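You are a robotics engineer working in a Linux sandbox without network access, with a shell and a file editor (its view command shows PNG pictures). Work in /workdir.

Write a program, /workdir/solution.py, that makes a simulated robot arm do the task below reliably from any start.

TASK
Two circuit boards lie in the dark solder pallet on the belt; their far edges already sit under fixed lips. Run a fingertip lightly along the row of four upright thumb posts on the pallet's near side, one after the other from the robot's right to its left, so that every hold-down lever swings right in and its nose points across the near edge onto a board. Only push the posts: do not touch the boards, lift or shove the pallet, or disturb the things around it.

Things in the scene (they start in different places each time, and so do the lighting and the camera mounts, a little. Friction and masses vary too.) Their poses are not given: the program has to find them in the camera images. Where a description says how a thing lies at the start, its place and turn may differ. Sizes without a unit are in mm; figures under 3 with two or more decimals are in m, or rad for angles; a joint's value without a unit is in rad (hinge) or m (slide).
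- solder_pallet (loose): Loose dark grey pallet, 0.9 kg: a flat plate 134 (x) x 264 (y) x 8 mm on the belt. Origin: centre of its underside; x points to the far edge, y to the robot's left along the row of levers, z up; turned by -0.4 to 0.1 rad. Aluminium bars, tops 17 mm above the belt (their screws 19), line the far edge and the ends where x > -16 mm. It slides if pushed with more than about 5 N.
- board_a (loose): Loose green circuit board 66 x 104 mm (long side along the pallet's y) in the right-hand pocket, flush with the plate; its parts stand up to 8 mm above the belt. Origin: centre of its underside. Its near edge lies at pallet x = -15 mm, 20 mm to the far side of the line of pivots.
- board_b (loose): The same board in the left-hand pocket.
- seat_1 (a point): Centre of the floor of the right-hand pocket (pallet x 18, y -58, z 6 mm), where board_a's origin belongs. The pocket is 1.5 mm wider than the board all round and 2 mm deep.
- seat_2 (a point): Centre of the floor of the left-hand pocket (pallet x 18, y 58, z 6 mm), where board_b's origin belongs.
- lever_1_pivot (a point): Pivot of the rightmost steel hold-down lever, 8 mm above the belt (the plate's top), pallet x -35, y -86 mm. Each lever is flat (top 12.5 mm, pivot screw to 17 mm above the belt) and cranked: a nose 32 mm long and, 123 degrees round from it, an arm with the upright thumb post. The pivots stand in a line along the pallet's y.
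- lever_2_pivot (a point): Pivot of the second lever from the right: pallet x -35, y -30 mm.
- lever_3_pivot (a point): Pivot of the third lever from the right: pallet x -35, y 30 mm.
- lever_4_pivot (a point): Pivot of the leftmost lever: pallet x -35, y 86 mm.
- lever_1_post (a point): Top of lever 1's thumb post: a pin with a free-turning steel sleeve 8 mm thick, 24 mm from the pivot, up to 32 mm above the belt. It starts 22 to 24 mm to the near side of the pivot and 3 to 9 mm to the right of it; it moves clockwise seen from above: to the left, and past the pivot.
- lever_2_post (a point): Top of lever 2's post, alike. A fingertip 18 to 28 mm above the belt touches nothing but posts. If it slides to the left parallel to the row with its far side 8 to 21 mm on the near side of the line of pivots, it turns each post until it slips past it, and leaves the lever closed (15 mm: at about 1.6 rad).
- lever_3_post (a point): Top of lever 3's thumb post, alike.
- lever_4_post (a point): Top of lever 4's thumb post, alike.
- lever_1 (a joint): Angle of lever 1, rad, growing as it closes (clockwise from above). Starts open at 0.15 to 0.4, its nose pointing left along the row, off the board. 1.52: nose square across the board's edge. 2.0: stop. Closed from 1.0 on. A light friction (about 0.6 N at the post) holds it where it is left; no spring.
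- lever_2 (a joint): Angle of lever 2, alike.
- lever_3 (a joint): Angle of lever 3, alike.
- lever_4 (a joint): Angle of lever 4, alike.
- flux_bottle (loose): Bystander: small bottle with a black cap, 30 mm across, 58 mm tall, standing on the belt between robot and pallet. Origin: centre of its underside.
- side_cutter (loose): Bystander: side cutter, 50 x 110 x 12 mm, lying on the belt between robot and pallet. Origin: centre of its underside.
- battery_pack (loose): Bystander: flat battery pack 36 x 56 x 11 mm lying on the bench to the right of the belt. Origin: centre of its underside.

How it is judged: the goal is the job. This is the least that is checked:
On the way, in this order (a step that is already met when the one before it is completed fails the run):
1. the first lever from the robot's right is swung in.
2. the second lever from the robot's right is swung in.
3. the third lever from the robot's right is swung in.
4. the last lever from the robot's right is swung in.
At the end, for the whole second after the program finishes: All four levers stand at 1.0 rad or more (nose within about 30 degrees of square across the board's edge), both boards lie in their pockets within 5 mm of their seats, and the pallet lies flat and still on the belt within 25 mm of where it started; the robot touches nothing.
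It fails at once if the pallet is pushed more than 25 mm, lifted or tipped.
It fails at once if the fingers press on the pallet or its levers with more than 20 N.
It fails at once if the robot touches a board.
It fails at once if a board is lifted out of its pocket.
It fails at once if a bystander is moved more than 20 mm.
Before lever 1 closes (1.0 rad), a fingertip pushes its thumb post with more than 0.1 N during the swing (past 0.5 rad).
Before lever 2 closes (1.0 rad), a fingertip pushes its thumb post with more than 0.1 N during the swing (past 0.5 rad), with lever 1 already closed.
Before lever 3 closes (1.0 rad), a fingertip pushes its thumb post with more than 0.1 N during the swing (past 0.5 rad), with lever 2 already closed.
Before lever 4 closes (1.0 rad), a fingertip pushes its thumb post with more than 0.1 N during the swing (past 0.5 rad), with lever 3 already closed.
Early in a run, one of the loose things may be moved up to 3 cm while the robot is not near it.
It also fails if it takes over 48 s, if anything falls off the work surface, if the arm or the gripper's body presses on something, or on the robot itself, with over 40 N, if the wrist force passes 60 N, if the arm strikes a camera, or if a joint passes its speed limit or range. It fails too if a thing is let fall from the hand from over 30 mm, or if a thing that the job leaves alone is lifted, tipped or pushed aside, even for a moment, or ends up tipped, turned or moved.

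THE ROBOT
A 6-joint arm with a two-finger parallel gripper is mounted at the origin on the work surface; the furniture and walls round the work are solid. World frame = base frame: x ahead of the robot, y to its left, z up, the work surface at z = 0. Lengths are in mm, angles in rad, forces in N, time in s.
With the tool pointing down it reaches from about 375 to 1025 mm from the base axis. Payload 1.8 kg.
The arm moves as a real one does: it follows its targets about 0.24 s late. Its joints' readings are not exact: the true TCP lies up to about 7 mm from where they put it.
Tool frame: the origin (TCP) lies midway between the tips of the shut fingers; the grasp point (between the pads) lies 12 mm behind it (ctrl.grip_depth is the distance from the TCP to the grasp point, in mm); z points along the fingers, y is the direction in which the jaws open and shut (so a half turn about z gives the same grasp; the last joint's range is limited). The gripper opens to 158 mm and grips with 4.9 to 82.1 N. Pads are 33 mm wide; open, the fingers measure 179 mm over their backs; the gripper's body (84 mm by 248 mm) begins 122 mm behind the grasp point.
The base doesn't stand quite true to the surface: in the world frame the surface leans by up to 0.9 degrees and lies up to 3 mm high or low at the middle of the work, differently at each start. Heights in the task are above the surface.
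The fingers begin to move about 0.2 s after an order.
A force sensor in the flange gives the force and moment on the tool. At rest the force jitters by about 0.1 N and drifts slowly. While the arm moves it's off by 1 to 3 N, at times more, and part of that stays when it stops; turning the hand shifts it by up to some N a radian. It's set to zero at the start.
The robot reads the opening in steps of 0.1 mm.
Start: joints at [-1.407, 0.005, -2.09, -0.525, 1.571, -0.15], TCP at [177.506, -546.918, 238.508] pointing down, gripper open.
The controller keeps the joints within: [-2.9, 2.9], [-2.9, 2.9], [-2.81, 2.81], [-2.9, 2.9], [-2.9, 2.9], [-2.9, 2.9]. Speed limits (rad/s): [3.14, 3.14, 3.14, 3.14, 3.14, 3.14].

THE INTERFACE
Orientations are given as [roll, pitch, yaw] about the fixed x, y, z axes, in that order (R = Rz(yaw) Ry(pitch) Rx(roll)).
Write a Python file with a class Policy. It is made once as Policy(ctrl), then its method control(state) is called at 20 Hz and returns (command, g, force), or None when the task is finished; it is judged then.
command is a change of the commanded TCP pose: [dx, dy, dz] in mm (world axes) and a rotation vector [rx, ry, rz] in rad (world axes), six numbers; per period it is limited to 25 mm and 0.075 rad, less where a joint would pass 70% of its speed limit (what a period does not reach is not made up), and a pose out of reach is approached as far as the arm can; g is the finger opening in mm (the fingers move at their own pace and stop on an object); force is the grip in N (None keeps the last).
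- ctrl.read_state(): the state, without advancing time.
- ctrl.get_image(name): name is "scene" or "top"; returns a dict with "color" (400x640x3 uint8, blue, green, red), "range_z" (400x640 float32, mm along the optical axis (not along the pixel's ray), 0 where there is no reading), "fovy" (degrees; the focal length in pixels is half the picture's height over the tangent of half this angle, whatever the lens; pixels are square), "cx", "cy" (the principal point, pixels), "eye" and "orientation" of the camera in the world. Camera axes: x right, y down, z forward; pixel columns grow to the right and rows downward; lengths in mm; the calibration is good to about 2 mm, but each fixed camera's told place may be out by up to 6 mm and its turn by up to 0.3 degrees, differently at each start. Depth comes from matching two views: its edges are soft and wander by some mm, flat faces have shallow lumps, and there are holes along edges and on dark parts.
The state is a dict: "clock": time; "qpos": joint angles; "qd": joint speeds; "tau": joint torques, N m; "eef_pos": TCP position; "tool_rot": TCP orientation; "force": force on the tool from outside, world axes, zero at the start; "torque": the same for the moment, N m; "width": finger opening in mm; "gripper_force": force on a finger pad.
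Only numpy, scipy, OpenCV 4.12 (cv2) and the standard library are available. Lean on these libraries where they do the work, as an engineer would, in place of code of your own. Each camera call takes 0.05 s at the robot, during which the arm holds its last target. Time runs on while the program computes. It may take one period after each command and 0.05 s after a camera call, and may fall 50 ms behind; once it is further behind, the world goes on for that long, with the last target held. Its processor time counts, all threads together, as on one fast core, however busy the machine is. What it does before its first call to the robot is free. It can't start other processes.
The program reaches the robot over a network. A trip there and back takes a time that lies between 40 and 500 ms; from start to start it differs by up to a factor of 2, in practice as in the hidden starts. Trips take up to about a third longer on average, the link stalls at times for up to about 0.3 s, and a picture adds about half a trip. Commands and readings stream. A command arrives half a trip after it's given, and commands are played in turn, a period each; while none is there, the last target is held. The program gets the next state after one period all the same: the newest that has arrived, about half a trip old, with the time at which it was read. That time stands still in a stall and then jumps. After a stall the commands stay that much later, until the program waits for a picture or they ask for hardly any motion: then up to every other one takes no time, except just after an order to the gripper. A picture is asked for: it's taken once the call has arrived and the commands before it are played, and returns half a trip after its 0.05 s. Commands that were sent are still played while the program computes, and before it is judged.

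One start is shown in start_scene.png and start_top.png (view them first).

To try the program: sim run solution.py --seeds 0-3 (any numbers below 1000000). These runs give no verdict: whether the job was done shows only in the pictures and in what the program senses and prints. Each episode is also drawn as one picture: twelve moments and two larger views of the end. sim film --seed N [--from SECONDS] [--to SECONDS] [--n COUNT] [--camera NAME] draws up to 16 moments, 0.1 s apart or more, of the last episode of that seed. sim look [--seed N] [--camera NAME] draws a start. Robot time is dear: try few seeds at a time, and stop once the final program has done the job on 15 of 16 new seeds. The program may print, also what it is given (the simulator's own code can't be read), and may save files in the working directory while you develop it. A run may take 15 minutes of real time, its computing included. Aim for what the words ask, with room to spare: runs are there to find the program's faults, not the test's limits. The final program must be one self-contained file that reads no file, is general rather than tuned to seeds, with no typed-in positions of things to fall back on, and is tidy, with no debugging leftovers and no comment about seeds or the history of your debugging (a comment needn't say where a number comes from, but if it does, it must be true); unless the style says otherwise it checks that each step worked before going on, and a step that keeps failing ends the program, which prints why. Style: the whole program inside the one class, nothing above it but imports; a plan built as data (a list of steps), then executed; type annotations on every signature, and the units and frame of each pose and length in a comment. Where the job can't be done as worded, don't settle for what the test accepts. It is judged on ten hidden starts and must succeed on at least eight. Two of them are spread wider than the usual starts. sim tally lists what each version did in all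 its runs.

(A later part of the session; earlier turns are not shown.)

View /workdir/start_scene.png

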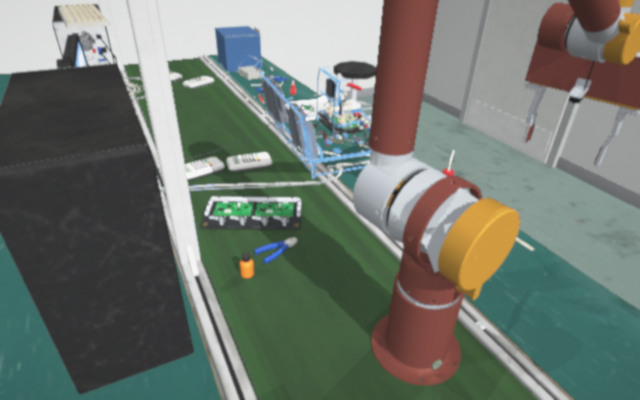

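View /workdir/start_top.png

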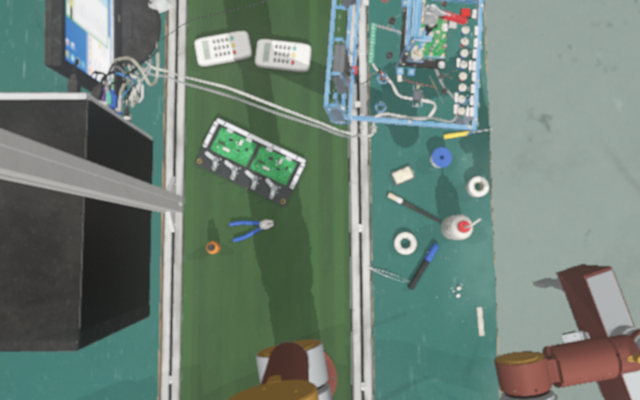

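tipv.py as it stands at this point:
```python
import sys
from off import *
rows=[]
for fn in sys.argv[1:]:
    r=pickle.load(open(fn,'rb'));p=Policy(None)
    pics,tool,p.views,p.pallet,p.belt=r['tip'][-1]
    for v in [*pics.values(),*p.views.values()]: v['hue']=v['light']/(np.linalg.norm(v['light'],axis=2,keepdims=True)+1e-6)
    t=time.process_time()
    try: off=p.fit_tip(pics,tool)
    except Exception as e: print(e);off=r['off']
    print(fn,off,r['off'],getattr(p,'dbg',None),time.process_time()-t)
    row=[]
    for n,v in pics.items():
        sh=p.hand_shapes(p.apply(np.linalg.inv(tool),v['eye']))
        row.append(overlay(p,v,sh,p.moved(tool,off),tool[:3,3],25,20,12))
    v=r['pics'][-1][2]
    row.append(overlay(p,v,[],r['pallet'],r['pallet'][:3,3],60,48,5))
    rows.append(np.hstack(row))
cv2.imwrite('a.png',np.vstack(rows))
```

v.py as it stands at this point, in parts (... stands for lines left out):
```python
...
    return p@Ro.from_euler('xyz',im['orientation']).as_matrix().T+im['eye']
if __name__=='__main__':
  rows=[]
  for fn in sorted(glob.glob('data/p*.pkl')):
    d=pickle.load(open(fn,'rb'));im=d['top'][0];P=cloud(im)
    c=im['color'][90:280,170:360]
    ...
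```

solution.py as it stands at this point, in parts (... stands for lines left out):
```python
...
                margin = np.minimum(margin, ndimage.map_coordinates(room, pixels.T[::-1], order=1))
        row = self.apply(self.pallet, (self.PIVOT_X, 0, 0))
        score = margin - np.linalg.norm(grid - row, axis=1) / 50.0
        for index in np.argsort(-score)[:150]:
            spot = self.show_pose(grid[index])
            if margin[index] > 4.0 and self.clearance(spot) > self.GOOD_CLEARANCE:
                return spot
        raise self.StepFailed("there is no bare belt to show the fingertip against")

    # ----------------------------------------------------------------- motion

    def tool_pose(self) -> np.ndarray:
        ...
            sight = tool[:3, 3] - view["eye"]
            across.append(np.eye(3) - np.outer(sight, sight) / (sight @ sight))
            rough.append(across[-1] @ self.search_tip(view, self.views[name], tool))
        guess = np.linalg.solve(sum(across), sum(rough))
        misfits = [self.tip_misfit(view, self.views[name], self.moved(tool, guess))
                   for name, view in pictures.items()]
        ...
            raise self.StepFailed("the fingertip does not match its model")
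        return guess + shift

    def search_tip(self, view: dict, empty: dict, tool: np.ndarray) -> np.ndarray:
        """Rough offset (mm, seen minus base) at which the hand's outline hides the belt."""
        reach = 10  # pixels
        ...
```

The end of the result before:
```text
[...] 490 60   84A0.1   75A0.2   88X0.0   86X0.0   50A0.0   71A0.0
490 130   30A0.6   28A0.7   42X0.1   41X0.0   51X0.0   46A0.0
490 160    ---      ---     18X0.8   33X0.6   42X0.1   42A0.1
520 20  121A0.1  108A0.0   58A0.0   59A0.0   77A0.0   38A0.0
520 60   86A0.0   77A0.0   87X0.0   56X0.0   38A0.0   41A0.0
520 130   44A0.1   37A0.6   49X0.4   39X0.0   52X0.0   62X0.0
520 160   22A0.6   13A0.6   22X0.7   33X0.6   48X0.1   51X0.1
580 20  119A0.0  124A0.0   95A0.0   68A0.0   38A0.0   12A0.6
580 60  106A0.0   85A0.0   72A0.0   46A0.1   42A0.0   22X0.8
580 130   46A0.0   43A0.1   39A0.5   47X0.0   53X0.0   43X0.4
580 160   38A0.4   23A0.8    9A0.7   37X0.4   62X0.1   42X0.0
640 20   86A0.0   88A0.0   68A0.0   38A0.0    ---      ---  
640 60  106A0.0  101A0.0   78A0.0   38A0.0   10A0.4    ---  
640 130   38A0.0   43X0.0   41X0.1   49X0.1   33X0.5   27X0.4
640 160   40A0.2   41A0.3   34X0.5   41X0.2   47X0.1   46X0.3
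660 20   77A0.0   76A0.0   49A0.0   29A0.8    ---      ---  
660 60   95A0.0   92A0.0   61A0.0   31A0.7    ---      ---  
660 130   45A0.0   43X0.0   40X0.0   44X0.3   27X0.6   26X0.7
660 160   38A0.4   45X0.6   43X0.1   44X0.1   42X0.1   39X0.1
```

```bash
cd /workdir; python3 - <<'E'
s=open('solution.py').read()
def rep(a,b):
    global s
    assert s.count(a)==1,(a,s.count(a)); s=s.replace(a,b)
a=s.index('        guess = np.linalg.solve');b=s.index('    def search_tip')
s=s[:a]+'''        offset = np.linalg.solve(sum(across), sum(rough))

        def both(shift: np.ndarray) -> np.ndarray:
            return np.concatenate([misfit(shift) for misfit in misfits])

        for _ in range(2):  # the second pass has its windows centred on the tip
            misfits = [self.tip_misfit(view, self.views[name], self.moved(tool, offset))
                       for name, view in pictures.items()]
            shift, error = self.minimise(both, np.zeros(3), 0.7, 0.05)
            offset = offset + shift
        self.dbg = error, shift
        if error > self.TIP_MISFIT or np.linalg.norm(shift) > 2.5 or np.linalg.norm(offset) > 30.0:
            raise self.StepFailed("the fingertip does not match its model")
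        return offset

'''+s[b:]
a=s.index('        for index in np.argsort(-score)');b=s.index('    # ----------------------------------------------------------------- motion')
s=s[:a]+'''        spots = []
        for index in np.argsort(-score)[:150]:
            room = self.clearance(self.show_pose(grid[index]))
            if margin[index] > 4.0 and room > 30.0:
                spots.append((score[index] + min(room, 65.0) / 8.0, index))
        if not spots:
            raise self.StepFailed("there is no bare belt to show the fingertip against")
        return self.show_pose(grid[max(spots)[1]])

'''+s[b:]
open('solution.py','w').write(s)
E
python3 tipv.py data/r_*.pkl
python3 - <<'E'
from v import *
for fn in sorted(glob.glob('data/p*.pkl')):
    P=cloud(pickle.load(open(fn,'rb'))['scene'][0]).reshape(-1,3)
    k=(P[:,0]>620)&(P[:,0]<740)&(P[:,1]<-40)&(P[:,1]>-150);print(np.sort(P[k,2])[-30::5].round())
    k=(P[:,0]>250)&(P[:,0]<520)&(P[:,1]<-280)&(P[:,1]>-450)&(P[:,2]<225);print('  bench',np.sort(P[k,2])[-30::5].round())
E
cat solution.py wrap.txt | sed 's/^TOUCH=False/TOUCH=True/' > dev.py; sim run dev.py --seeds 21,23,31,8
```

```text
data/r_314.70.pkl [-2.94 -0.5  -2.57] [-2.94 -0.48 -2.56] (0.03057996556162834, array([0.01, 0.  , 0.  ])) 0.20004787200000007
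data/r_332.83.pkl [-5.74 -1.89 -2.93] [-5.73 -1.72 -2.75] (0.04877039045095444, array([ 0.01, -0.06,  0.  ])) 0.28076961199999984
data/r_349.50.pkl [-5.59  0.19  1.81] [-5.59  0.19  1.79] (0.0355343334376812, array([0., 0., 0.])) 0.18851136899999998
data/r_355.30.pkl [-8.85  8.05 -1.72] [-2.16  4.57 -3.51] (0.03441210836172104, array([0., 0., 0.])) 0.27362178199999976
data/r_356.24.pkl [-0.29  6.65  3.75] [0. 0. 0.] (0.039607152342796326, array([-0., -0., -0.])) 0.2557291340000001
[210. 210. 212. 212. 213. 214.]
  bench [116.]
[212. 213. 214. 214. 215. 215.]
  bench [108.]
[217. 218. 219. 222. 223. 224.]
  bench []
[214. 216. 217. 217. 218. 219.]
  bench [84.]
seed 21: ran (47.59 s, 0.77 s of it while the program computed)
  peaks (forces smoothed over 0.04 s; joint_speed as a share of its limit): {'wrist_N': 11.94, 'joint_speed': 0.58}
  printed:
      0.3 survey the ben: pallet [618.95  76.96   5.89] rpy [ -0.62   0.45 -30.  ] lev [0.3 0.3 0.3 0.3] err None
      5.3 shut the finge: 
      6.3 find the palle: pallet [618.8   77.55   5.89] rpy [ -0.63   0.44 -32.33] lev [0.38 0.18 0.34 0.3 ] err 0.09378219395875931 shift [10.42  2.49 -6.35]
     12.8 measure the fi: at [459.94 210.12  41.92] offset [-0.4   6.01  3.5 ] (0.04536493495106697, array([-0.07,  0.  ,  0.26]))
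     13.2 plan the strok: pallet [618.79  77.53   5.89] rpy [ -0.63   0.44 -32.31] lev [0.38 0.18 0.34 0.3 ] err 0.09381331503391266 att [array([-0., -0.]), array([-0., -0.])] jaw 0 room 65
     17.8 lower the fing: maxF 0.9 q [-0.21  0.36 -2.41 -1.19  1.57  0.12]
     24.7 stroke the pos: maxF 2.0 q [ 0.18  0.49 -2.15 -1.06  1.57  0.5 ]
     29.1 withdraw: 
    Done: levers at [1.62 1.6  1.62 1.58] rad, pallet moved 0.2 mm.
     29.5 see the levers: 
    TOUCH y -90 belt minus predicted 0.28 45
    TOUCH y 90 belt minus predicted 0.06 47
     46.1 touch: 
    /workdir/data/r_356.24.pkl
seed 23: ran (47.94 s, 1.12 s of it while the program computed)
  peaks (forces smoothed over 0.04 s; joint_speed as a share of its limit): {'wrist_N': 13.49, 'joint_speed': 0.6}
  printed:
      0.3 survey the ben: pallet [529.04 118.94   2.82] rpy [ -0.32  -0.78 -60.  ] lev [0.3 0.3 0.3 0.3] err None
      5.3 shut the finge: 
      6.2 find the palle: pallet [530.07 118.77   2.83] rpy [ -0.33  -0.77 -58.58] lev [0.16 0.28 0.22 0.26] err 0.09777656197547913 shift [ 4.3  -3.04 -0.37]
     11.6 measure the fi: at [410.     0.21  41.93] offset [-2.88 -0.41 -2.64] (0.030811021104454994, array([ 0.04,  0.02, -0.1 ]))
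     12.2 plan the strok: pallet [530.15 118.76   2.83] rpy [ -0.33  -0.77 -58.63] lev [0.16 0.28 0.22 0.26] err 0.09047923237085342 att [array([-0.1, -0. ]), array([-0.1, -0. ])] jaw 0 room 25
     17.1 lower the fing: maxF 0.9 q [-0.1   0.19 -2.61 -1.14  1.61  0.48]
     24.0 stroke the pos: maxF 1.7 q [ 0.25  0.44 -2.19 -0.99  1.64  0.83]
     28.7 withdraw: 
    Done: levers at [1.66 1.68 1.7  1.7 ] rad, pallet moved 0.2 mm.
     29.1 see the levers: 
    TOUCH y -90 belt minus predicted -1.21 59
    TOUCH y 90 belt minus predicted -0.68 55
    Stopped: out of time.
    /workdir/data/r_314.70.pkl
seed 31: ran (46.43 s, 1.03 s of it while the program computed)
  peaks (forces smoothed over 0.04 s; joint_speed as a share of its limit): {'wrist_N': 10.91, 'joint_speed': 0.58}
  printed:
      0.3 survey the ben: pallet [604.14  92.06   7.56] rpy [ 0.63 -1.79  4.99] lev [0.3 0.3 0.3 0.3] err None
      5.3 shut the finge: 
      6.3 find the palle: pallet [605.85  92.9    7.6 ] rpy [ 0.61 -1.8   6.15] lev [0.32 0.18 0.24 0.16] err 0.09117602556943893 shift [ 9.68 -0.31 -1.22]
     12.3 measure the fi: at [409.91  89.99  41.89] offset [2.   3.89 1.52] (0.03950349614024162, array([0.02, 0.02, 0.01]))
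     12.9 plan the strok: pallet [605.84  92.87   7.6 ] rpy [ 0.61 -1.8   6.16] lev [0.32 0.18 0.26 0.16] err 0.07871674001216888 att [array([-0.1, -0. ]), array([-0.1,  0.2])] jaw 0 room 45
     17.3 lower the fing: maxF 0.9 q [-0.21  0.38 -2.28 -1.01  1.55 -0.28]
     24.3 stroke the pos: maxF 2.5 q [ 0.08  0.4  -2.27 -1.02  1.78  0.01]
     28.3 withdraw: 
    Done: levers at [1.62 1.62 1.6  1.62] rad, pallet moved 0.4 mm.
     28.8 see the levers: 
    TOUCH y -90 belt minus predicted 0.66 43
    TOUCH y 90 belt minus predicted 0.15 47
     45.0 touch: 
    /workdir/data/r_289.13.pkl
seed 8: stopped at 43.55 s: the force at the wrist passed 60 N (43.55 s, 0.87 s of it while the program computed)
  peaks (forces smoothed over 0.04 s; joint_speed as a share of its limit): {'wrist_N': 60.02, 'joint_speed': 0.37}
  printed:
      0.4 survey the ben: pallet [492.95  89.     1.5 ] rpy [ 0.16  0.66 15.  ] lev [0.3 0.3 0.3 0.3] err None
      5.4 shut the finge: 
      6.2 find the palle: pallet [494.91  87.58   1.48] rpy [ 0.17  0.66 16.13] lev [0.2  0.2  0.34 0.26] err 0.10406555235385895 shift [-4.94 -1.99 -3.78]
     12.7 measure the fi: at [569.96 230.02  41.96] offset [-5.28 -0.73 -2.41] (0.03007672168314457, array([ 0.01, -0.04, -0.02]))
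     13.1 plan the strok: pallet [494.9   87.58   1.48] rpy [ 0.17  0.66 16.13] lev [0.2  0.2  0.36 0.26] err 0.06360039860010147 att [array([ 0., -0.]), array([ 0., -0.])] jaw 1 room 62
     16.8 lower the fing: maxF 0.7 q [-0.29  0.29 -2.54 -1.26  1.57 -2.02]
     23.8 stroke the pos: maxF 1.8 q [ 0.2   0.29 -2.55 -1.26  1.57 -1.53]
     27.5 withdraw: 
    Done: levers at [1.6  1.6  1.68 1.6 ] rad, pallet moved 0.1 mm.
     27.8 see the levers: 
    TOUCH y -90 belt minus predicted -2.19 68
    Could not touch: the arm is 9 mm off its goal.
seed 8 drawn, picture: /workdir/pics/film_14_8.png
seed 21 drawn, picture: /workdir/pics/film_14_21.png
seed 23 drawn, picture: /workdir/pics/film_14_23.png
seed 31 drawn, picture: /workdir/pics/film_14_31.png
4 run
```

View /workdir/pics/film_14_8.png

View /workdir/pics/film_14_23.png

```bash
cd /workdir; sim tally; cat solution.py
```

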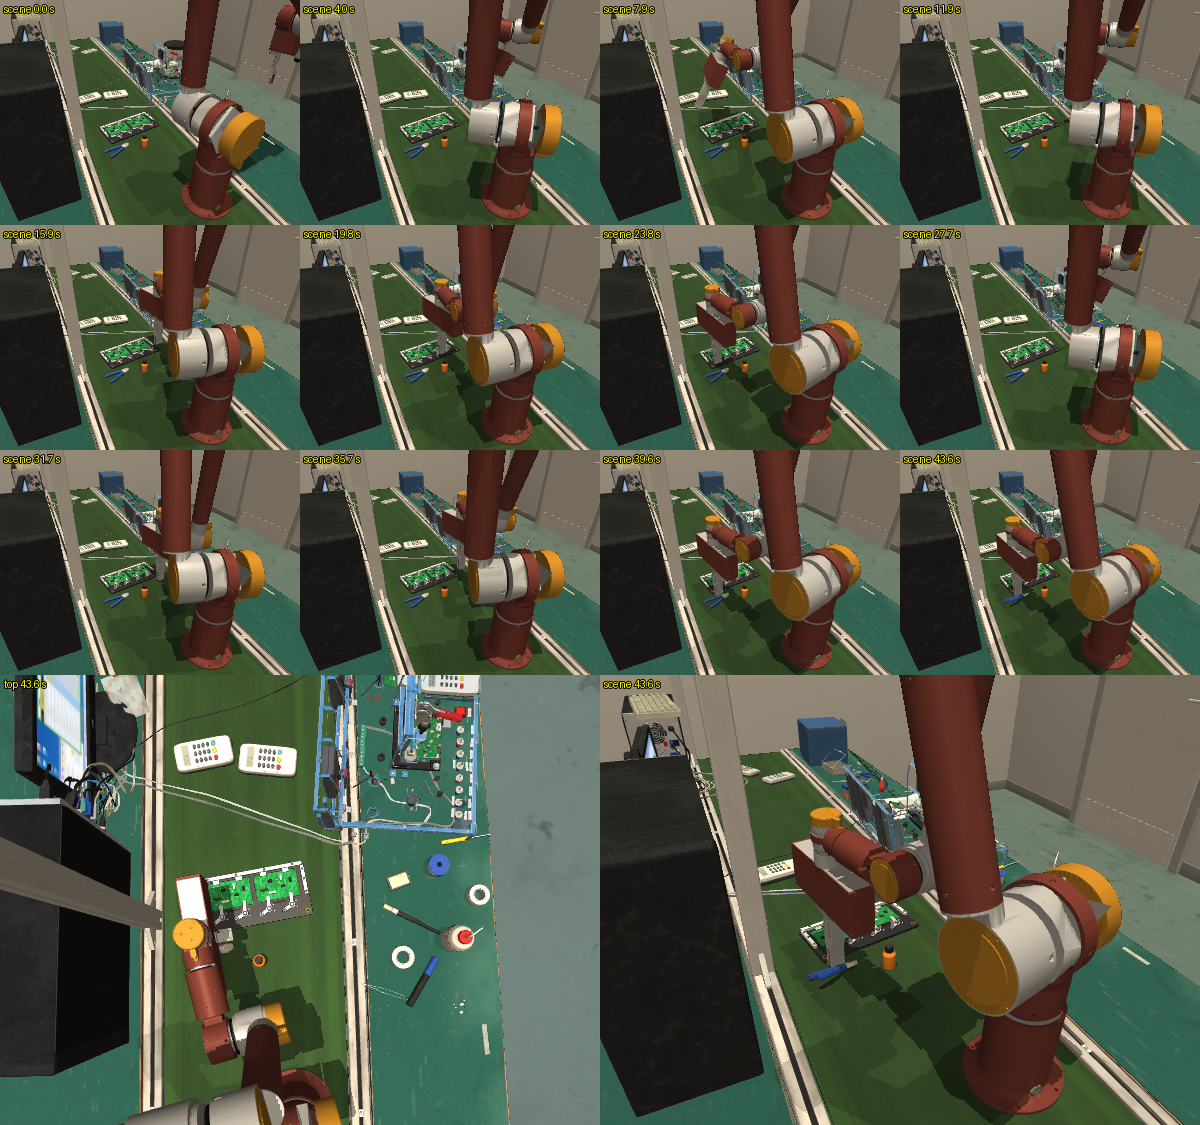

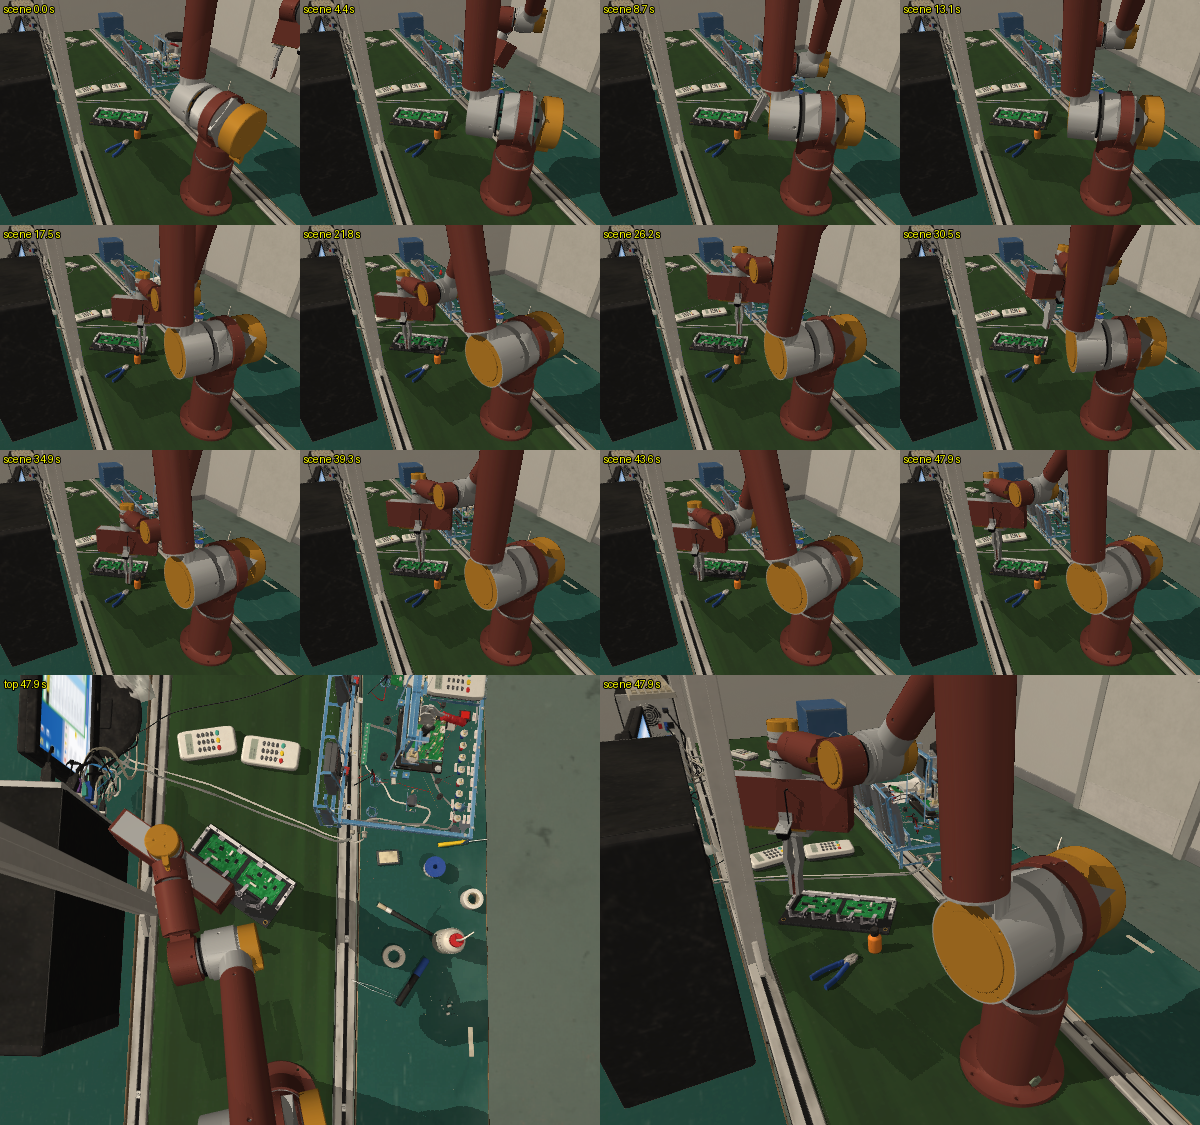

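```text
version 1, probe.py: 4 runs, on seeds 0-3; peak wrist force 2 N, highest fall 0 mm, largest shift of a thing to be left alone 0 mm
version 2, probe2.py: 1 runs, on seeds 1; peak wrist force 47 N, highest fall 0 mm, largest shift of a thing to be left alone 0 mm
version 3, dev.py: 1 runs, on seeds 1; peak wrist force 3 N, highest fall 0 mm, largest shift of a thing to be left alone 0 mm
version 4, dev.py: 4 runs, on seeds 20-23; peak wrist force 12 N, highest fall 0 mm, largest shift of a thing to be left alone 0 mm
version 5, dev.py: 4 runs, on seeds 8,21,23,31; peak wrist force 60 N, highest fall 0 mm, largest shift of a thing to be left alone 15 mm
The program as it stands hasn't run.
from functools import partial
from itertools import product
from typing import Any, Callable, Generator, Iterator, Optional

import cv2
import numpy as np
from scipy import ndimage
from scipy.optimize import least_squares
from scipy.spatial.transform import Rotation


class Policy:
    """Closes a solder pallet's four levers with one stroke of the shut fingertips.

    The cameras' and the arm's errors together exceed the width of the lane
    along the posts, so the pallet and the fingertip are both measured in the
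    same two cameras, and the stroke is placed by the difference.

    Lengths are in mm, angles in rad, forces in N, times in s. Frames:
      base    the robot's world frame, as its joint readings give it
      seen    the world frame as the top camera gives it (base + tip_offset)
      pallet  origin under the plate's centre, x to the far edge, y left, z up
      tool    origin at the TCP, z along the fingers, y along the jaws' travel
    A pose is a 4x4 matrix, a box is (x0, x1, y0, y1, z0, z1).
    """

    Motion = Generator[np.ndarray, None, None]  # yields one command per period
    Shapes = list[tuple[int, np.ndarray]]  # (material, corners), back to front

    class StepFailed(Exception):
        """A step's check failed; the step may be tried again."""

    PERIOD = 0.05  # s
    TIME_LIMIT = 46.5  # s
    STROKE_TIME = 14.0  # s for one stroke, from the parking place and back
    TRIES = 3

    # The pallet: mm, pallet frame.
    PLATE = (-67, 67, -132, 132, 0, 8)
    BOARDS = ((-15, 51, -110, -6, 8, 8), (-15, 51, 6, 110, 8, 8))
    BARS = ((57, 67, -129, 129, 8, 17), (-16, 57, -132, -122, 8, 17),
            (-16, 57, 122, 132, 8, 17))
    PIVOT_X = -35.0
    PIVOT_YS = (-86.0, -30.0, 30.0, 86.0)
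    LEVER_TOP, POST_TOP = 12.5, 32.0
    NOSE_LENGTH, POST_ARM, POST_RADIUS = 32.0, 24.0, 4.0
    # Lever angles: rad.
    NOSE_SQUARE, CRANK = 1.52, np.radians(123)
    OPEN_BELOW, CLOSED_FROM = 0.7, 1.25

    # The stroke: mm, pallet frame.
    LANE_GAP = 15.0  # from the line of pivots to the fingertip's far side
    LANE_Z = 23.0  # height of the TCP
    LANE_YS = (-110.0, 116.0)  # the fingertip's leading side, at start and end
    BACK_OFF = 6.0  # away from the last post before lifting
    # Choices (rad): turn of the hand, lean back, lean to the right at the start and at the end.
    ATTITUDES = ((0.0, np.pi / 2), (0.0, -0.1, 0.1), (0.0, -0.1, -0.2, 0.1), (0.0, 0.1, 0.2))
    HOVER_Z = 120.0  # TCP height for travel over the belt

    # The hand: mm, tool frame.
    TIP = (-16.5, 16.5, -10.5, 10.5, -48, 0)
    BODY = (-27, 27, -124, 124, -242, -140)
    # Shut fingers from the side: z, half the width over their backs, half that between them.
    FINGER_PROFILE = ((0, 10.5, 2), (-48, 10.5, 2), (-80, 17.5, 7), (-140, 15, 5))
    HAND = (TIP, BODY,
            (-20, 20, -18, 18, -140, -48),  # upper fingers
            (-65, -27, -20, 20, -180, -120),  # bracket on the body's side
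            (-38, 38, -38, 38, -348, -242))  # wrist
    WRIST_DEPTH = 303.0  # mm from the TCP back to the wrist link's axis
    WRIST_LINK = (-245, 0, -100, 42, -42, 42)  # mm, x outward along the link, z up
    ARM_OFFSET = 85.0  # mm by which the link's line passes left of the base axis
    MIN_WRIST_REACH = 395.0  # mm from the base axis
    SHOULDER_RADIUS = 260.0  # mm from the base axis: what stands nearer is the robot itself
    GOOD_CLEARANCE, MIN_CLEARANCE = 40.0, 8.0  # mm

    # Poses of the hand: mm and rad, base frame.
    PARK = (460.0, -110.0, 150.0)  # TCP; leaves both cameras a view of the belt
    SHOW_TURN, SHOW_LEAN = 1.35, 0.5  # leaning right uncovers the tip from above
    SHOW_Z = 42.0

    TRAVEL_SPEED, DIP_SPEED, STROKE_SPEED = 350.0, 70.0, 38.0  # mm/s
    TURN_SPEED = 1.35  # rad/s
    GRIP_FORCE = 20.0  # N, holds the fingers shut
    FORCE_GUARD = 4.0  # N of change from the recent readings
    SAME_HUE = 0.988  # cosine between two colour vectors
    PALLET_MISFIT, TIP_MISFIT = 0.2, 0.15  # largest rms misfit of a model, in relative light

    def __init__(self, ctrl: Any) -> None:
        self.ctrl = ctrl
        self.state: dict = {}
        self.pallet = np.eye(4)  # pose, seen frame
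        self.belt = np.eye(4)  # pose of the belt's plane, seen frame
        self.levers = np.full(4, 0.3)  # rad
        self.tip_offset = np.zeros(3)  # mm, seen minus base
        self.scene_shift = np.zeros(3)  # mm, brings the scene camera into the seen frame
        self.furniture = np.empty((0, 3))  # points, mm, seen frame
        self.obstacles = np.empty((0, 3))  # the same, with the loose things
        self.views: dict[str, dict] = {}  # latest pictures with the hand out of the way
        self.lane: list[np.ndarray] = []  # tool poses at the stroke's ends, base frame
        self.lane_gap = self.LANE_GAP  # mm, pallet frame
        # Each step: what it is to do, its action, and the action to go back to if it fails.
        self.plan = [
            ("survey the bench", self.survey, self.survey),
            ("shut the fingers and come to the belt", self.come_in, self.come_in),
            ("find the pallet in both cameras", self.align_cameras, self.align_cameras),
            ("measure the fingertip", self.measure_tip, self.align_cameras),
            ("plan the stroke", self.plan_stroke, self.plan_stroke),
            ("lower the fingertip beside the first post", self.enter_lane, self.plan_stroke),
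            ("stroke the posts", self.stroke, self.plan_stroke),
            ("withdraw", self.withdraw, self.withdraw),
            ("see the levers closed", self.check_levers, self.plan_stroke),
        ]
        self.commands = self.execute()

    def control(self, state: dict) -> Optional[tuple[np.ndarray, float, float]]:
        self.state = state
        if state["clock"] > self.TIME_LIMIT:
            print("Stopped: out of time.")
            return None
        command = next(self.commands, None)
        return None if command is None else (command, 0.0, self.GRIP_FORCE)

    def execute(self) -> Motion:
        """Runs the plan; an action either returns at once or yields commands."""
        actions = [action for _, action, _ in self.plan]
        failures, index = [0] * len(self.plan), 0
        while index < len(self.plan):
            name, action, fall_back = self.plan[index]
            try:
                yield from action() or ()
                index += 1
            except self.StepFailed as why:
                failures[index] += 1
                print(f"Could not {name}: {why}.")
                yield from self.settle()
                if self.state["eef_pos"][2] < self.PARK[2] - 10.0:
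                    yield from self.glide(self.way_out(), self.TRAVEL_SPEED)
                    yield from self.settle()
                if failures[index] == self.TRIES:
                    print(f"Stopped: failed {self.TRIES} times to {name}.")
                    return
                index = actions.index(fall_back)

    # ------------------------------------------------------------------ steps

    def survey(self) -> None:
        """Finds the belt's plane, the pallet and the furniture before the arm is near."""
        top = self.take("top")
        self.pallet = self.search_pallet(top)
        self.belt = self.fit_belt(top)
        self.pallet = self.search_pallet(top)
        self.furniture = self.standing_things(top, tall=True)

    def come_in(self) -> Motion:
        """Swings round to the belt at no less than the starting height, then parks."""
        start, park = self.tool_pose(), self.show_pose(self.PARK)
        park_high = self.show_pose((*self.PARK[:2], max(start[2, 3], 2 * self.HOVER_Z)))
        yield from self.glide([park_high, park], self.TRAVEL_SPEED)
        yield from self.arrive(park)
        if self.state["width"] > 3.0:
            raise self.StepFailed(f"the fingers are {self.state['width']:.0f} mm open")

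    def align_cameras(self) -> None:
        """Shifts the scene camera until it sees the pallet where the top camera does."""
        before, scene = self.take("top"), self.take("scene", shifted=False)
        self.look()
        window, inside = self.window(before, self.apply(self.pallet, self.corners(self.PLATE)), 1)
        if cv2.absdiff(before["color"], self.views["top"]["color"])[window][inside].mean() > 5.0:
            raise self.StepFailed("the pallet moved between the pictures")
        shift = self.fit_pallet(scene, self.slid_pallet, (3.0, 0.0))
        if np.linalg.norm(shift) > 45.0:
            raise self.StepFailed("the cameras disagree about the pallet")
        self.scene_shift = -shift
        self.views["scene"] = {**scene, "eye": scene["eye"] - shift}

    def measure_tip(self) -> Motion:
        """Shows the fingertip to both cameras over bare belt, then parks again."""
        spot, park = self.choose_spot(), self.show_pose(self.PARK)
        above = self.show_pose((*spot[:2, 3], self.HOVER_Z))
        yield from self.move([above, spot])
        pictures = {name: self.take(name) for name in ("top", "scene")}
        shown = self.tool_pose()
        yield from self.move([above, park])
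        self.tip_offset = self.fit_tip(pictures, shown)

    def plan_stroke(self) -> None:
        """Looks once more, and picks the plainest hand attitude that clears everything."""
        if self.state["clock"] + self.STROKE_TIME > self.TIME_LIMIT:
            raise self.StepFailed("too little time is left")
        self.look()
        if self.levers[1] > self.OPEN_BELOW or self.levers[0] > self.NOSE_SQUARE:
            # An earlier stroke has left the levers at angles that tell where it really ran.
            swing = self.levers.max() - self.NOSE_SQUARE + np.pi - self.CRANK
            true_gap = self.POST_RADIUS + self.POST_ARM * np.cos(swing)
            self.lane_gap += np.clip(self.LANE_GAP - true_gap, -8.0, 8.0)
        best_score, best = -np.inf, None
        for option in sorted(product(*self.ATTITUDES), key=self.lean_cost):
            cost = self.lean_cost(option)
            if self.GOOD_CLEARANCE - cost <= best_score:
                break
            turn, back, first, last = option
            stations = [self.lane_pose(y, self.attitude(turn, right, back)) for y, right in
                        np.linspace((self.LANE_YS[0], first), (self.LANE_YS[1], last), 8)]
            room = min(self.GOOD_CLEARANCE, *map(self.clearance, stations))
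            if room >= self.MIN_CLEARANCE and room - cost > best_score:
                best_score, best = room - cost, (stations[0], stations[-1])
        if best is None:
            raise self.StepFailed("the hand has no room along the row")
        self.lane = [self.moved(pose, -self.tip_offset) for pose in best]

    def enter_lane(self) -> Motion:
        start = self.lane[0]
        yield from self.move([self.hover(start), self.moved(start, (0, 0, 25))])
        yield from self.move([start], self.DIP_SPEED, guarded=True)

    def stroke(self) -> Motion:
        yield from self.move([self.lane[1]], self.STROKE_SPEED, guarded=True)

    def withdraw(self) -> Motion:
        yield from self.move(self.way_out())

    def check_levers(self) -> None:
        before = self.pallet
        self.look()
        drift = np.linalg.norm(self.pallet[:3, 3] - before[:3, 3])
        report = f"levers at {self.levers.round(2)} rad, pallet moved {drift:.1f} mm"
        if self.levers.min() < self.CLOSED_FROM or drift > 10.0:
            raise self.StepFailed(report)
        print(f"Done: {report}.")

    # --------------------------------------------------------------- geometry

    @staticmethod
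    def pose(rotation: Rotation, position: Any) -> np.ndarray:
        matrix = np.eye(4)
        matrix[:3, :3], matrix[:3, 3] = rotation.as_matrix(), position
        return matrix

    @staticmethod
    def moved(pose: np.ndarray, shift: Any) -> np.ndarray:
        """The pose shifted (mm) along the axes of the frame it is given in."""
        result = pose.copy()
        result[:3, 3] += shift
        return result

    @staticmethod
    def apply(pose: np.ndarray, points: Any) -> np.ndarray:
        return np.asarray(points) @ pose[:3, :3].T + pose[:3, 3]

    @staticmethod
    def corners(box: tuple) -> np.ndarray:
        return np.array(list(product(box[0:2], box[2:4], box[4:6])), float)

    @staticmethod
    def box_distance(box: tuple, points: np.ndarray) -> np.ndarray:
        outside = np.maximum(np.maximum(box[0::2] - points, points - box[1::2]), 0.0)
        return np.sqrt(np.einsum("...i,...i", outside, outside))

    @staticmethod
    def attitude(turn: float, lean_right: float, lean_back: float) -> Rotation:
        """Tool pointing down, turned about the vertical, then leant (rad)."""
        return (Rotation.from_euler("xy", [lean_right, -lean_back])
                * Rotation.from_euler("xz", [np.pi, turn]))

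    @staticmethod
    def lean_cost(option: tuple[float, float, float, float]) -> float:
        """The clearance (mm) that an option of ATTITUDES must gain to be worth its leans."""
        return 30.0 * float(np.linalg.norm(option[1:]))

    def show_pose(self, position: Any) -> np.ndarray:
        return self.pose(self.attitude(self.SHOW_TURN, self.SHOW_LEAN, 0.0), position)

    def hover(self, pose: np.ndarray) -> np.ndarray:
        return self.moved(pose, (0, 0, self.HOVER_Z - pose[2, 3]))

    def lane_pose(self, y: float, attitude: Rotation) -> np.ndarray:
        """Tool pose (seen frame) in the lane, the tip's leading side at y (mm, pallet frame)."""
        far, leading, _ = attitude.apply(self.corners((*self.TIP[:4], 0, 0))).max(axis=0)
        position = (self.PIVOT_X - self.lane_gap - far, y - leading, self.LANE_Z)
        return self.pallet @ self.pose(attitude, position)

    def way_out(self) -> list[np.ndarray]:
        """Path (base frame) off the posts, up, back along the row, and to the parking place."""
        clear = self.moved(self.tool_pose(), -self.BACK_OFF * self.pallet[:3, 0])
        return [clear, *map(self.hover, [clear, *self.lane[:1]]), self.show_pose(self.PARK)]

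    def clearance(self, tool: np.ndarray) -> float:
        """Least distance (mm) from hand and wrist link to an obstacle; seen frame."""
        wrist = self.apply(tool, (0, 0, -self.WRIST_DEPTH))
        reach = np.hypot(*wrist[:2])
< truncated lines 297-445 >
...pallet), cloud)
        x, y, z = np.moveaxis(points, 2, 0)
        off_pallet = (abs(x) > self.PLATE[1] + 8) | (abs(y) > self.PLATE[3] + 8)
        off_robot = np.hypot(cloud[..., 0], cloud[..., 1]) > self.SHOULDER_RADIUS
        raised = (z > 25) & (z < 500) & (np.hypot(x, y) < 420) & off_pallet & off_robot
        labels, _ = ndimage.label(raised, np.ones((3, 3)))
        columns = [np.empty((0, 3))]
        for label, where in enumerate(ndimage.find_objects(labels), 1):
            thing = points[where][labels[where] == label]
            height = thing[:, 2].max() + 10
            if len(thing) >= 8 and (height > 90) == tall:
                footprint = np.unique(np.round(thing[:, :2] / 6), axis=0) * 6
                footprint = footprint[self.outline(footprint)]
                columns += [np.c_[footprint, np.full(len(footprint), level)]
                            for level in np.arange(height, 0, -30)]
        return self.apply(self.pallet, np.vstack(columns))

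    @staticmethod
    def outline(footprint: np.ndarray) -> np.ndarray:
        """Indices of the points (mm, pallet frame) nearest the pallet in each direction."""
        order = np.argsort(np.linalg.norm(footprint, axis=1))
        bearings = np.round(np.arctan2(footprint[order, 1], footprint[order, 0]) / 0.025)
        return order[np.unique(bearings, return_index=True)[1]]

    # ------------------------------------------------------ finding the pallet

    def look(self) -> None:
        """Updates the pallet, its levers and the loose things from a new top picture."""
        top = self.views["top"] = self.take("top")
        self.locate_pallet(top)
        self.obstacles = np.vstack([self.furniture, self.standing_things(top, tall=False)])

    def search_pallet(self, top: dict) -> np.ndarray:
        """Rough pose (seen frame) of the pair of green boards anywhere in front of the arm."""
        cell = 3.0  # mm
        xs, ys = np.meshgrid(np.arange(250, 950, cell), np.arange(-250, 450, cell), indexing="ij")
        plan = np.dstack([xs, ys, np.full(xs.shape, self.belt[2, 3] + self.PLATE[5])])
        pixels = self.project(top, plan).astype(np.float32)
        blue, green, red = cv2.split(cv2.remap(top["light"], pixels, None, cv2.INTER_LINEAR))
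        board = ((green > 3.0 * red) & (green > 1.7 * blue)).astype(np.float32)
        half = 44  # cells
        patch = np.dstack([*np.mgrid[-half:half + 1, -half:half + 1] * cell,
                           np.full((2 * half + 1,) * 2, self.PLATE[5])])
        matches = []
        for yaw in np.arange(-1.0, 1.01, 0.05):
            local = patch @ Rotation.from_euler("z", yaw).as_matrix()
            inside = sum(self.box_distance(box, local) < 0.1 for box in self.BOARDS)
            scores = cv2.matchTemplate(board, (inside - 0.4).astype(np.float32), cv2.TM_CCORR)
            _, score, _, (column, row) = cv2.minMaxLoc(scores)
            matches.append((score / (0.6 * inside.sum()), yaw, row + half, column + half))
        score, yaw, row, column = max(matches)
        if score < 0.35:
            raise self.StepFailed("the boards are not in view")
        x, y, _ = self.apply(np.linalg.inv(self.belt), plan[row, column])
        return self.belt @ self.pose(Rotation.from_euler("z", yaw), (x, y, 0))

    def locate_pallet(self, top: dict) -> None:
        """Fits the pallet's pose on the belt's plane, and reads the levers."""
        self.pallet = self.search_pallet(top)
        self.levers = self.read_levers(top)
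        self.pallet = self.nudged_pallet(self.fit_pallet(top, self.nudged_pallet, (0.0,)))
        self.levers = self.read_levers(top)

    def nudged_pallet(self, change: np.ndarray) -> np.ndarray:
        """The pallet moved along its x and y and turned, all in mm (the turn at 100 mm)."""
        return self.pallet @ self.pose(Rotation.from_euler("z", change[2] / 100), (*change[:2], 0))

    def slid_pallet(self, shift: np.ndarray) -> np.ndarray:
        return self.moved(self.pallet, shift)

    def lever_frames(self, pivot_y: float, angle: float) -> list[np.ndarray]:
        """Poses (pallet frame) at a lever's pivot, x along its nose and along its arm."""
        heading = self.NOSE_SQUARE - angle
        return [self.pose(Rotation.from_euler("z", heading + turn), (self.PIVOT_X, pivot_y, 0))
                for turn in (0.0, self.CRANK)]

    def read_levers(self, top: dict) -> np.ndarray:
        """Each lever's angle (rad): where its nose and arm best cover bright steel."""
        steel = top["color"].min(axis=2).astype(np.float32)
        angles = np.arange(0.0, 2.1, 0.02)
        spokes = ([(r, 0.0) for r in np.arange(10, self.NOSE_LENGTH - 2, 2)]
                  + [(r, self.CRANK) for r in np.arange(10, self.POST_ARM - 3, 2)])
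        radii, turns = np.array(spokes).T
        headings = self.NOSE_SQUARE - angles[:, None] + turns
        star = np.dstack([radii * np.cos(headings), radii * np.sin(headings), 0 * headings])
        result = []
        for pivot_y in self.PIVOT_YS:
            points = self.apply(self.pallet, star + (self.PIVOT_X, pivot_y, self.LEVER_TOP))
            pixels = self.project(top, points).astype(np.float32)
            brightness = cv2.remap(steel, pixels, None, cv2.INTER_CUBIC).mean(axis=1)
            result.append(angles[ndimage.gaussian_filter1d(brightness, 4).argmax()])
        return np.array(result)

    def pallet_shapes(self) -> Shapes:
        """The pallet's look (mm, pallet frame); material 0 is the belt."""
        shapes = [(1, self.corners(self.PLATE)), (2, self.corners((*self.PLATE[:4], 8, 8)))]
        shapes += [(3, self.corners(box)) for box in self.BOARDS]
        shapes += [(4, self.corners((47, 57, y - 8, y + 8, 9, 11))) for y in self.PIVOT_YS]
        shapes += [(5, self.corners(box)) for box in self.BARS]
        for pivot_y, angle in zip(self.PIVOT_YS, self.levers):
            nose, arm = self.lever_frames(pivot_y, angle)
            reach = self.POST_ARM
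            parts = ((nose, (-5, self.NOSE_LENGTH, -4, 4, 10, self.LEVER_TOP)),
                     (arm, (0, reach, -4, 4, 10, self.LEVER_TOP)),
                     (arm, (reach - 3, reach + 3, -3, 3, self.LEVER_TOP, self.POST_TOP)))
            shapes += [(4, self.apply(frame, self.corners(box))) for frame, box in parts]
        return shapes

    def fit_pallet(self, view: dict, placed: Callable[[np.ndarray], np.ndarray],
                   blurs: tuple[float, ...]) -> np.ndarray:
        """The three numbers for which the placed model best matches the picture."""
        shapes = self.pallet_shapes()
        outline = self.apply(self.pallet, self.corners((-82, 82, -147, 147, 0, 17)))
        window, inside = self.window(view, outline, 3)
        picture = view["light"][window]

        def misfit(change: np.ndarray, blur: float) -> np.ndarray:
            cover = self.render(view, window, shapes, placed(change), blur)
            seen = cv2.GaussianBlur(picture, (0, 0), blur) if blur else picture
            model = cover @ np.linalg.lstsq(cover[inside], seen[inside], rcond=None)[0]
            level, model_level = (cv2.GaussianBlur(image.sum(axis=2, keepdims=True), (0, 0),
                                                   5 + 2 * blur)[..., None]
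                                  for image in (seen, model))
            # Dividing by the local brightness takes out shadows.
            return (seen / level - model / model_level)[inside].ravel()

        change = np.zeros(3)
        for blur in blurs:
            change, error = self.minimise(partial(misfit, blur=blur), change, 1.0 + blur, 0.05)
        self.dbg = error
        if error > self.PALLET_MISFIT:
            raise self.StepFailed("the pallet does not match its model")
        return change

    # --------------------------------------------------- finding the fingertip

    def hand_shapes(self, eye: np.ndarray) -> Shapes:
        """The look of the shut hand (mm, tool frame) to an eye (mm, tool frame)."""
        x, side = self.TIP[1] * np.sign(eye[0]), np.sign(eye[1])
        spans = list(zip(self.FINGER_PROFILE, self.FINGER_PROFILE[1:]))
        signs = (-1, 1)
        backs = [(1, [(s * x, side * outer, z) for z, outer, _ in span for s in signs])
                 for span in spans]
        flanks = [(2, [(x, s * outer, z) for z, outer, _ in span for s in signs]) for span in spans]
        pads = [(3, [(x, s * inner, z) for z, _, inner in spans[0] for s in signs])]
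        gaps = [(4, [(x, s * inner, z) for z, _, inner in span for s in signs])
                for span in spans[1:]]
        body = [(5, self.corners(self.BODY))]
        return [(material, np.array(points))
                for material, points in backs + flanks + pads + gaps + body]

    def fit_tip(self, pictures: dict[str, dict], tool: np.ndarray) -> np.ndarray:
        """Offset (mm, seen minus base) of the fingertip shown at this pose (base frame)."""
        # Each camera fixes the offset across its line of sight only.
        across, rough = [], []
        for name, view in pictures.items():
            sight = tool[:3, 3] - view["eye"]
            across.append(np.eye(3) - np.outer(sight, sight) / (sight @ sight))
            rough.append(across[-1] @ self.search_tip(view, self.views[name], tool))
        offset = np.linalg.solve(sum(across), sum(rough))

        def both(shift: np.ndarray) -> np.ndarray:
            return np.concatenate([misfit(shift) for misfit in misfits])

        for _ in range(2):  # the second pass has its windows centred on the tip
            misfits = [self.tip_misfit(view, self.views[name], self.moved(tool, offset))
                       for name, view in pictures.items()]
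            shift, error = self.minimise(both, np.zeros(3), 0.7, 0.05)
            offset = offset + shift
        self.dbg = error, shift
        if error > self.TIP_MISFIT or np.linalg.norm(shift) > 2.5 or np.linalg.norm(offset) > 30.0:
            raise self.StepFailed("the fingertip does not match its model")
        return offset

    def search_tip(self, view: dict, empty: dict, tool: np.ndarray) -> np.ndarray:
        """Rough offset (mm, seen minus base) at which the hand's outline hides the belt."""
        reach = 10  # pixels
        shapes = self.hand_shapes(self.apply(np.linalg.inv(tool), view["eye"]))
        window, inside = self.window(view, self.apply(tool, self.corners(self.TIP)), 5)
        outline = (0.7 - self.render(view, window, shapes, tool, 0.0)[..., 0]) * inside
        unchanged = (view["hue"] * empty["hue"]).sum(axis=2) > self.SAME_HUE
        hidden = np.where(unchanged, -1, 1) * self.belt_mask(empty)
        wide = tuple(slice(span.start - reach, span.stop + reach) for span in window)
        scores = cv2.matchTemplate(hidden[wide].astype(np.float32), outline.astype(np.float32),
                                   cv2.TM_CCORR)
        pixels = np.array(cv2.minMaxLoc(scores)[3]) - reach
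        depth = (tool[:3, 3] - view["eye"]) @ view["axes"][:, 2]
        return view["axes"][:, :2] @ pixels * depth / view["focal"]

    def tip_misfit(self, view: dict, empty: dict,
                   tool: np.ndarray) -> Callable[[np.ndarray], np.ndarray]:
        """Picture minus model round the tip, as a function of a shift (mm, seen frame)."""
        shapes = self.hand_shapes(self.apply(np.linalg.inv(tool), view["eye"]))
        end = self.apply(tool, self.corners((*self.TIP[:4], -20, 0)))
        window, _ = self.window(view, end, 7)
        near, inside = self.window(view, end, 4)
        usable = np.zeros(view["range_z"].shape, bool)
        usable[near] = inside & self.belt_mask(empty)[near]
        belt = self.typical_hue(empty, usable)
        usable = usable[window] & (self.render(view, window, shapes, tool, 0.0)[..., 5] < 0.1)
        if usable.sum() < 0.4 * inside.sum():
            raise self.StepFailed("the fingertip is not seen against bare belt")
        # Without the belt's own colour, its texture and shadows vanish.
        picture = view["light"][window][usable]
        picture = picture - np.outer(picture @ belt, belt)
        picture = picture / np.percentile(np.linalg.norm(picture, axis=1), 90)

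        def misfit(shift: np.ndarray) -> np.ndarray:
            cover = self.render(view, window, shapes, self.moved(tool, shift), 0.0)[usable]
            return (picture - cover @ np.linalg.lstsq(cover, picture, rcond=None)[0]).ravel()

        return misfit

    # ----------------------------------------------------------- model fitting

    def window(self, view: dict, points: np.ndarray,
               margin: int) -> tuple[tuple[slice, slice], np.ndarray]:
        """Crop round some points (mm, seen frame), and their hull in it, grown by pixels."""
        hull = cv2.convexHull(np.round(self.project(view, points)).astype(np.int32))
        mask = np.zeros(view["range_z"].shape, np.uint8)
        cv2.fillConvexPoly(mask, hull, 1)
        cv2.polylines(mask, [hull], True, 1, 2 * margin)
        column, row, width, height = cv2.boundingRect(mask)
        window = np.s_[row:row + height, column:column + width]
        return window, mask[window] > 0

    def render(self, view: dict, window: tuple[slice, slice], shapes: Shapes,
               pose: np.ndarray, blur: float) -> np.ndarray:
        """Each material's share of each pixel, as soft as the camera plus a blur (pixels)."""
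        fine = 5  # samples per pixel, each way
        rows, columns = window
        size = (columns.stop - columns.start, rows.stop - rows.start)
        labels = np.zeros((size[1] * fine, size[0] * fine), np.uint8)
        for material, points in shapes:
            pixels = self.project(view, self.apply(pose, points)) - (columns.start, rows.start)
            samples = np.round(((pixels + 0.5) * fine - 0.5) * 16).astype(np.int32)
            cv2.fillConvexPoly(labels, cv2.convexHull(samples), material, shift=4)
        shares = [cv2.resize((labels == material).view(np.uint8) * np.uint8(255), size,
                             interpolation=cv2.INTER_AREA)
                  for material in range(max(material for material, _ in shapes) + 1)]
        return cv2.GaussianBlur(np.dstack(shares) / np.float32(255), (0, 0), np.hypot(0.8, blur))

    @staticmethod
    def minimise(misfit: Callable[[np.ndarray], np.ndarray], start: np.ndarray, step: float,
                 outlier: float) -> tuple[np.ndarray, float]:
        """Robust least squares with slopes taken over a step (mm); also the rms misfit."""
        def values(x: np.ndarray) -> np.ndarray:
            return misfit(start + x)

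        def slopes(x: np.ndarray) -> np.ndarray:
            return np.stack([values(x + d) - values(x - d) for d in step * np.eye(len(x))],
                            axis=1) / (2 * step)

        fit = least_squares(values, np.zeros(len(start)), slopes, loss="soft_l1",
                            f_scale=outlier, x_scale=3 * step, ftol=1e-3, max_nfev=8)
        return start + fit.x, float(np.sqrt(np.mean(fit.fun ** 2)))
```

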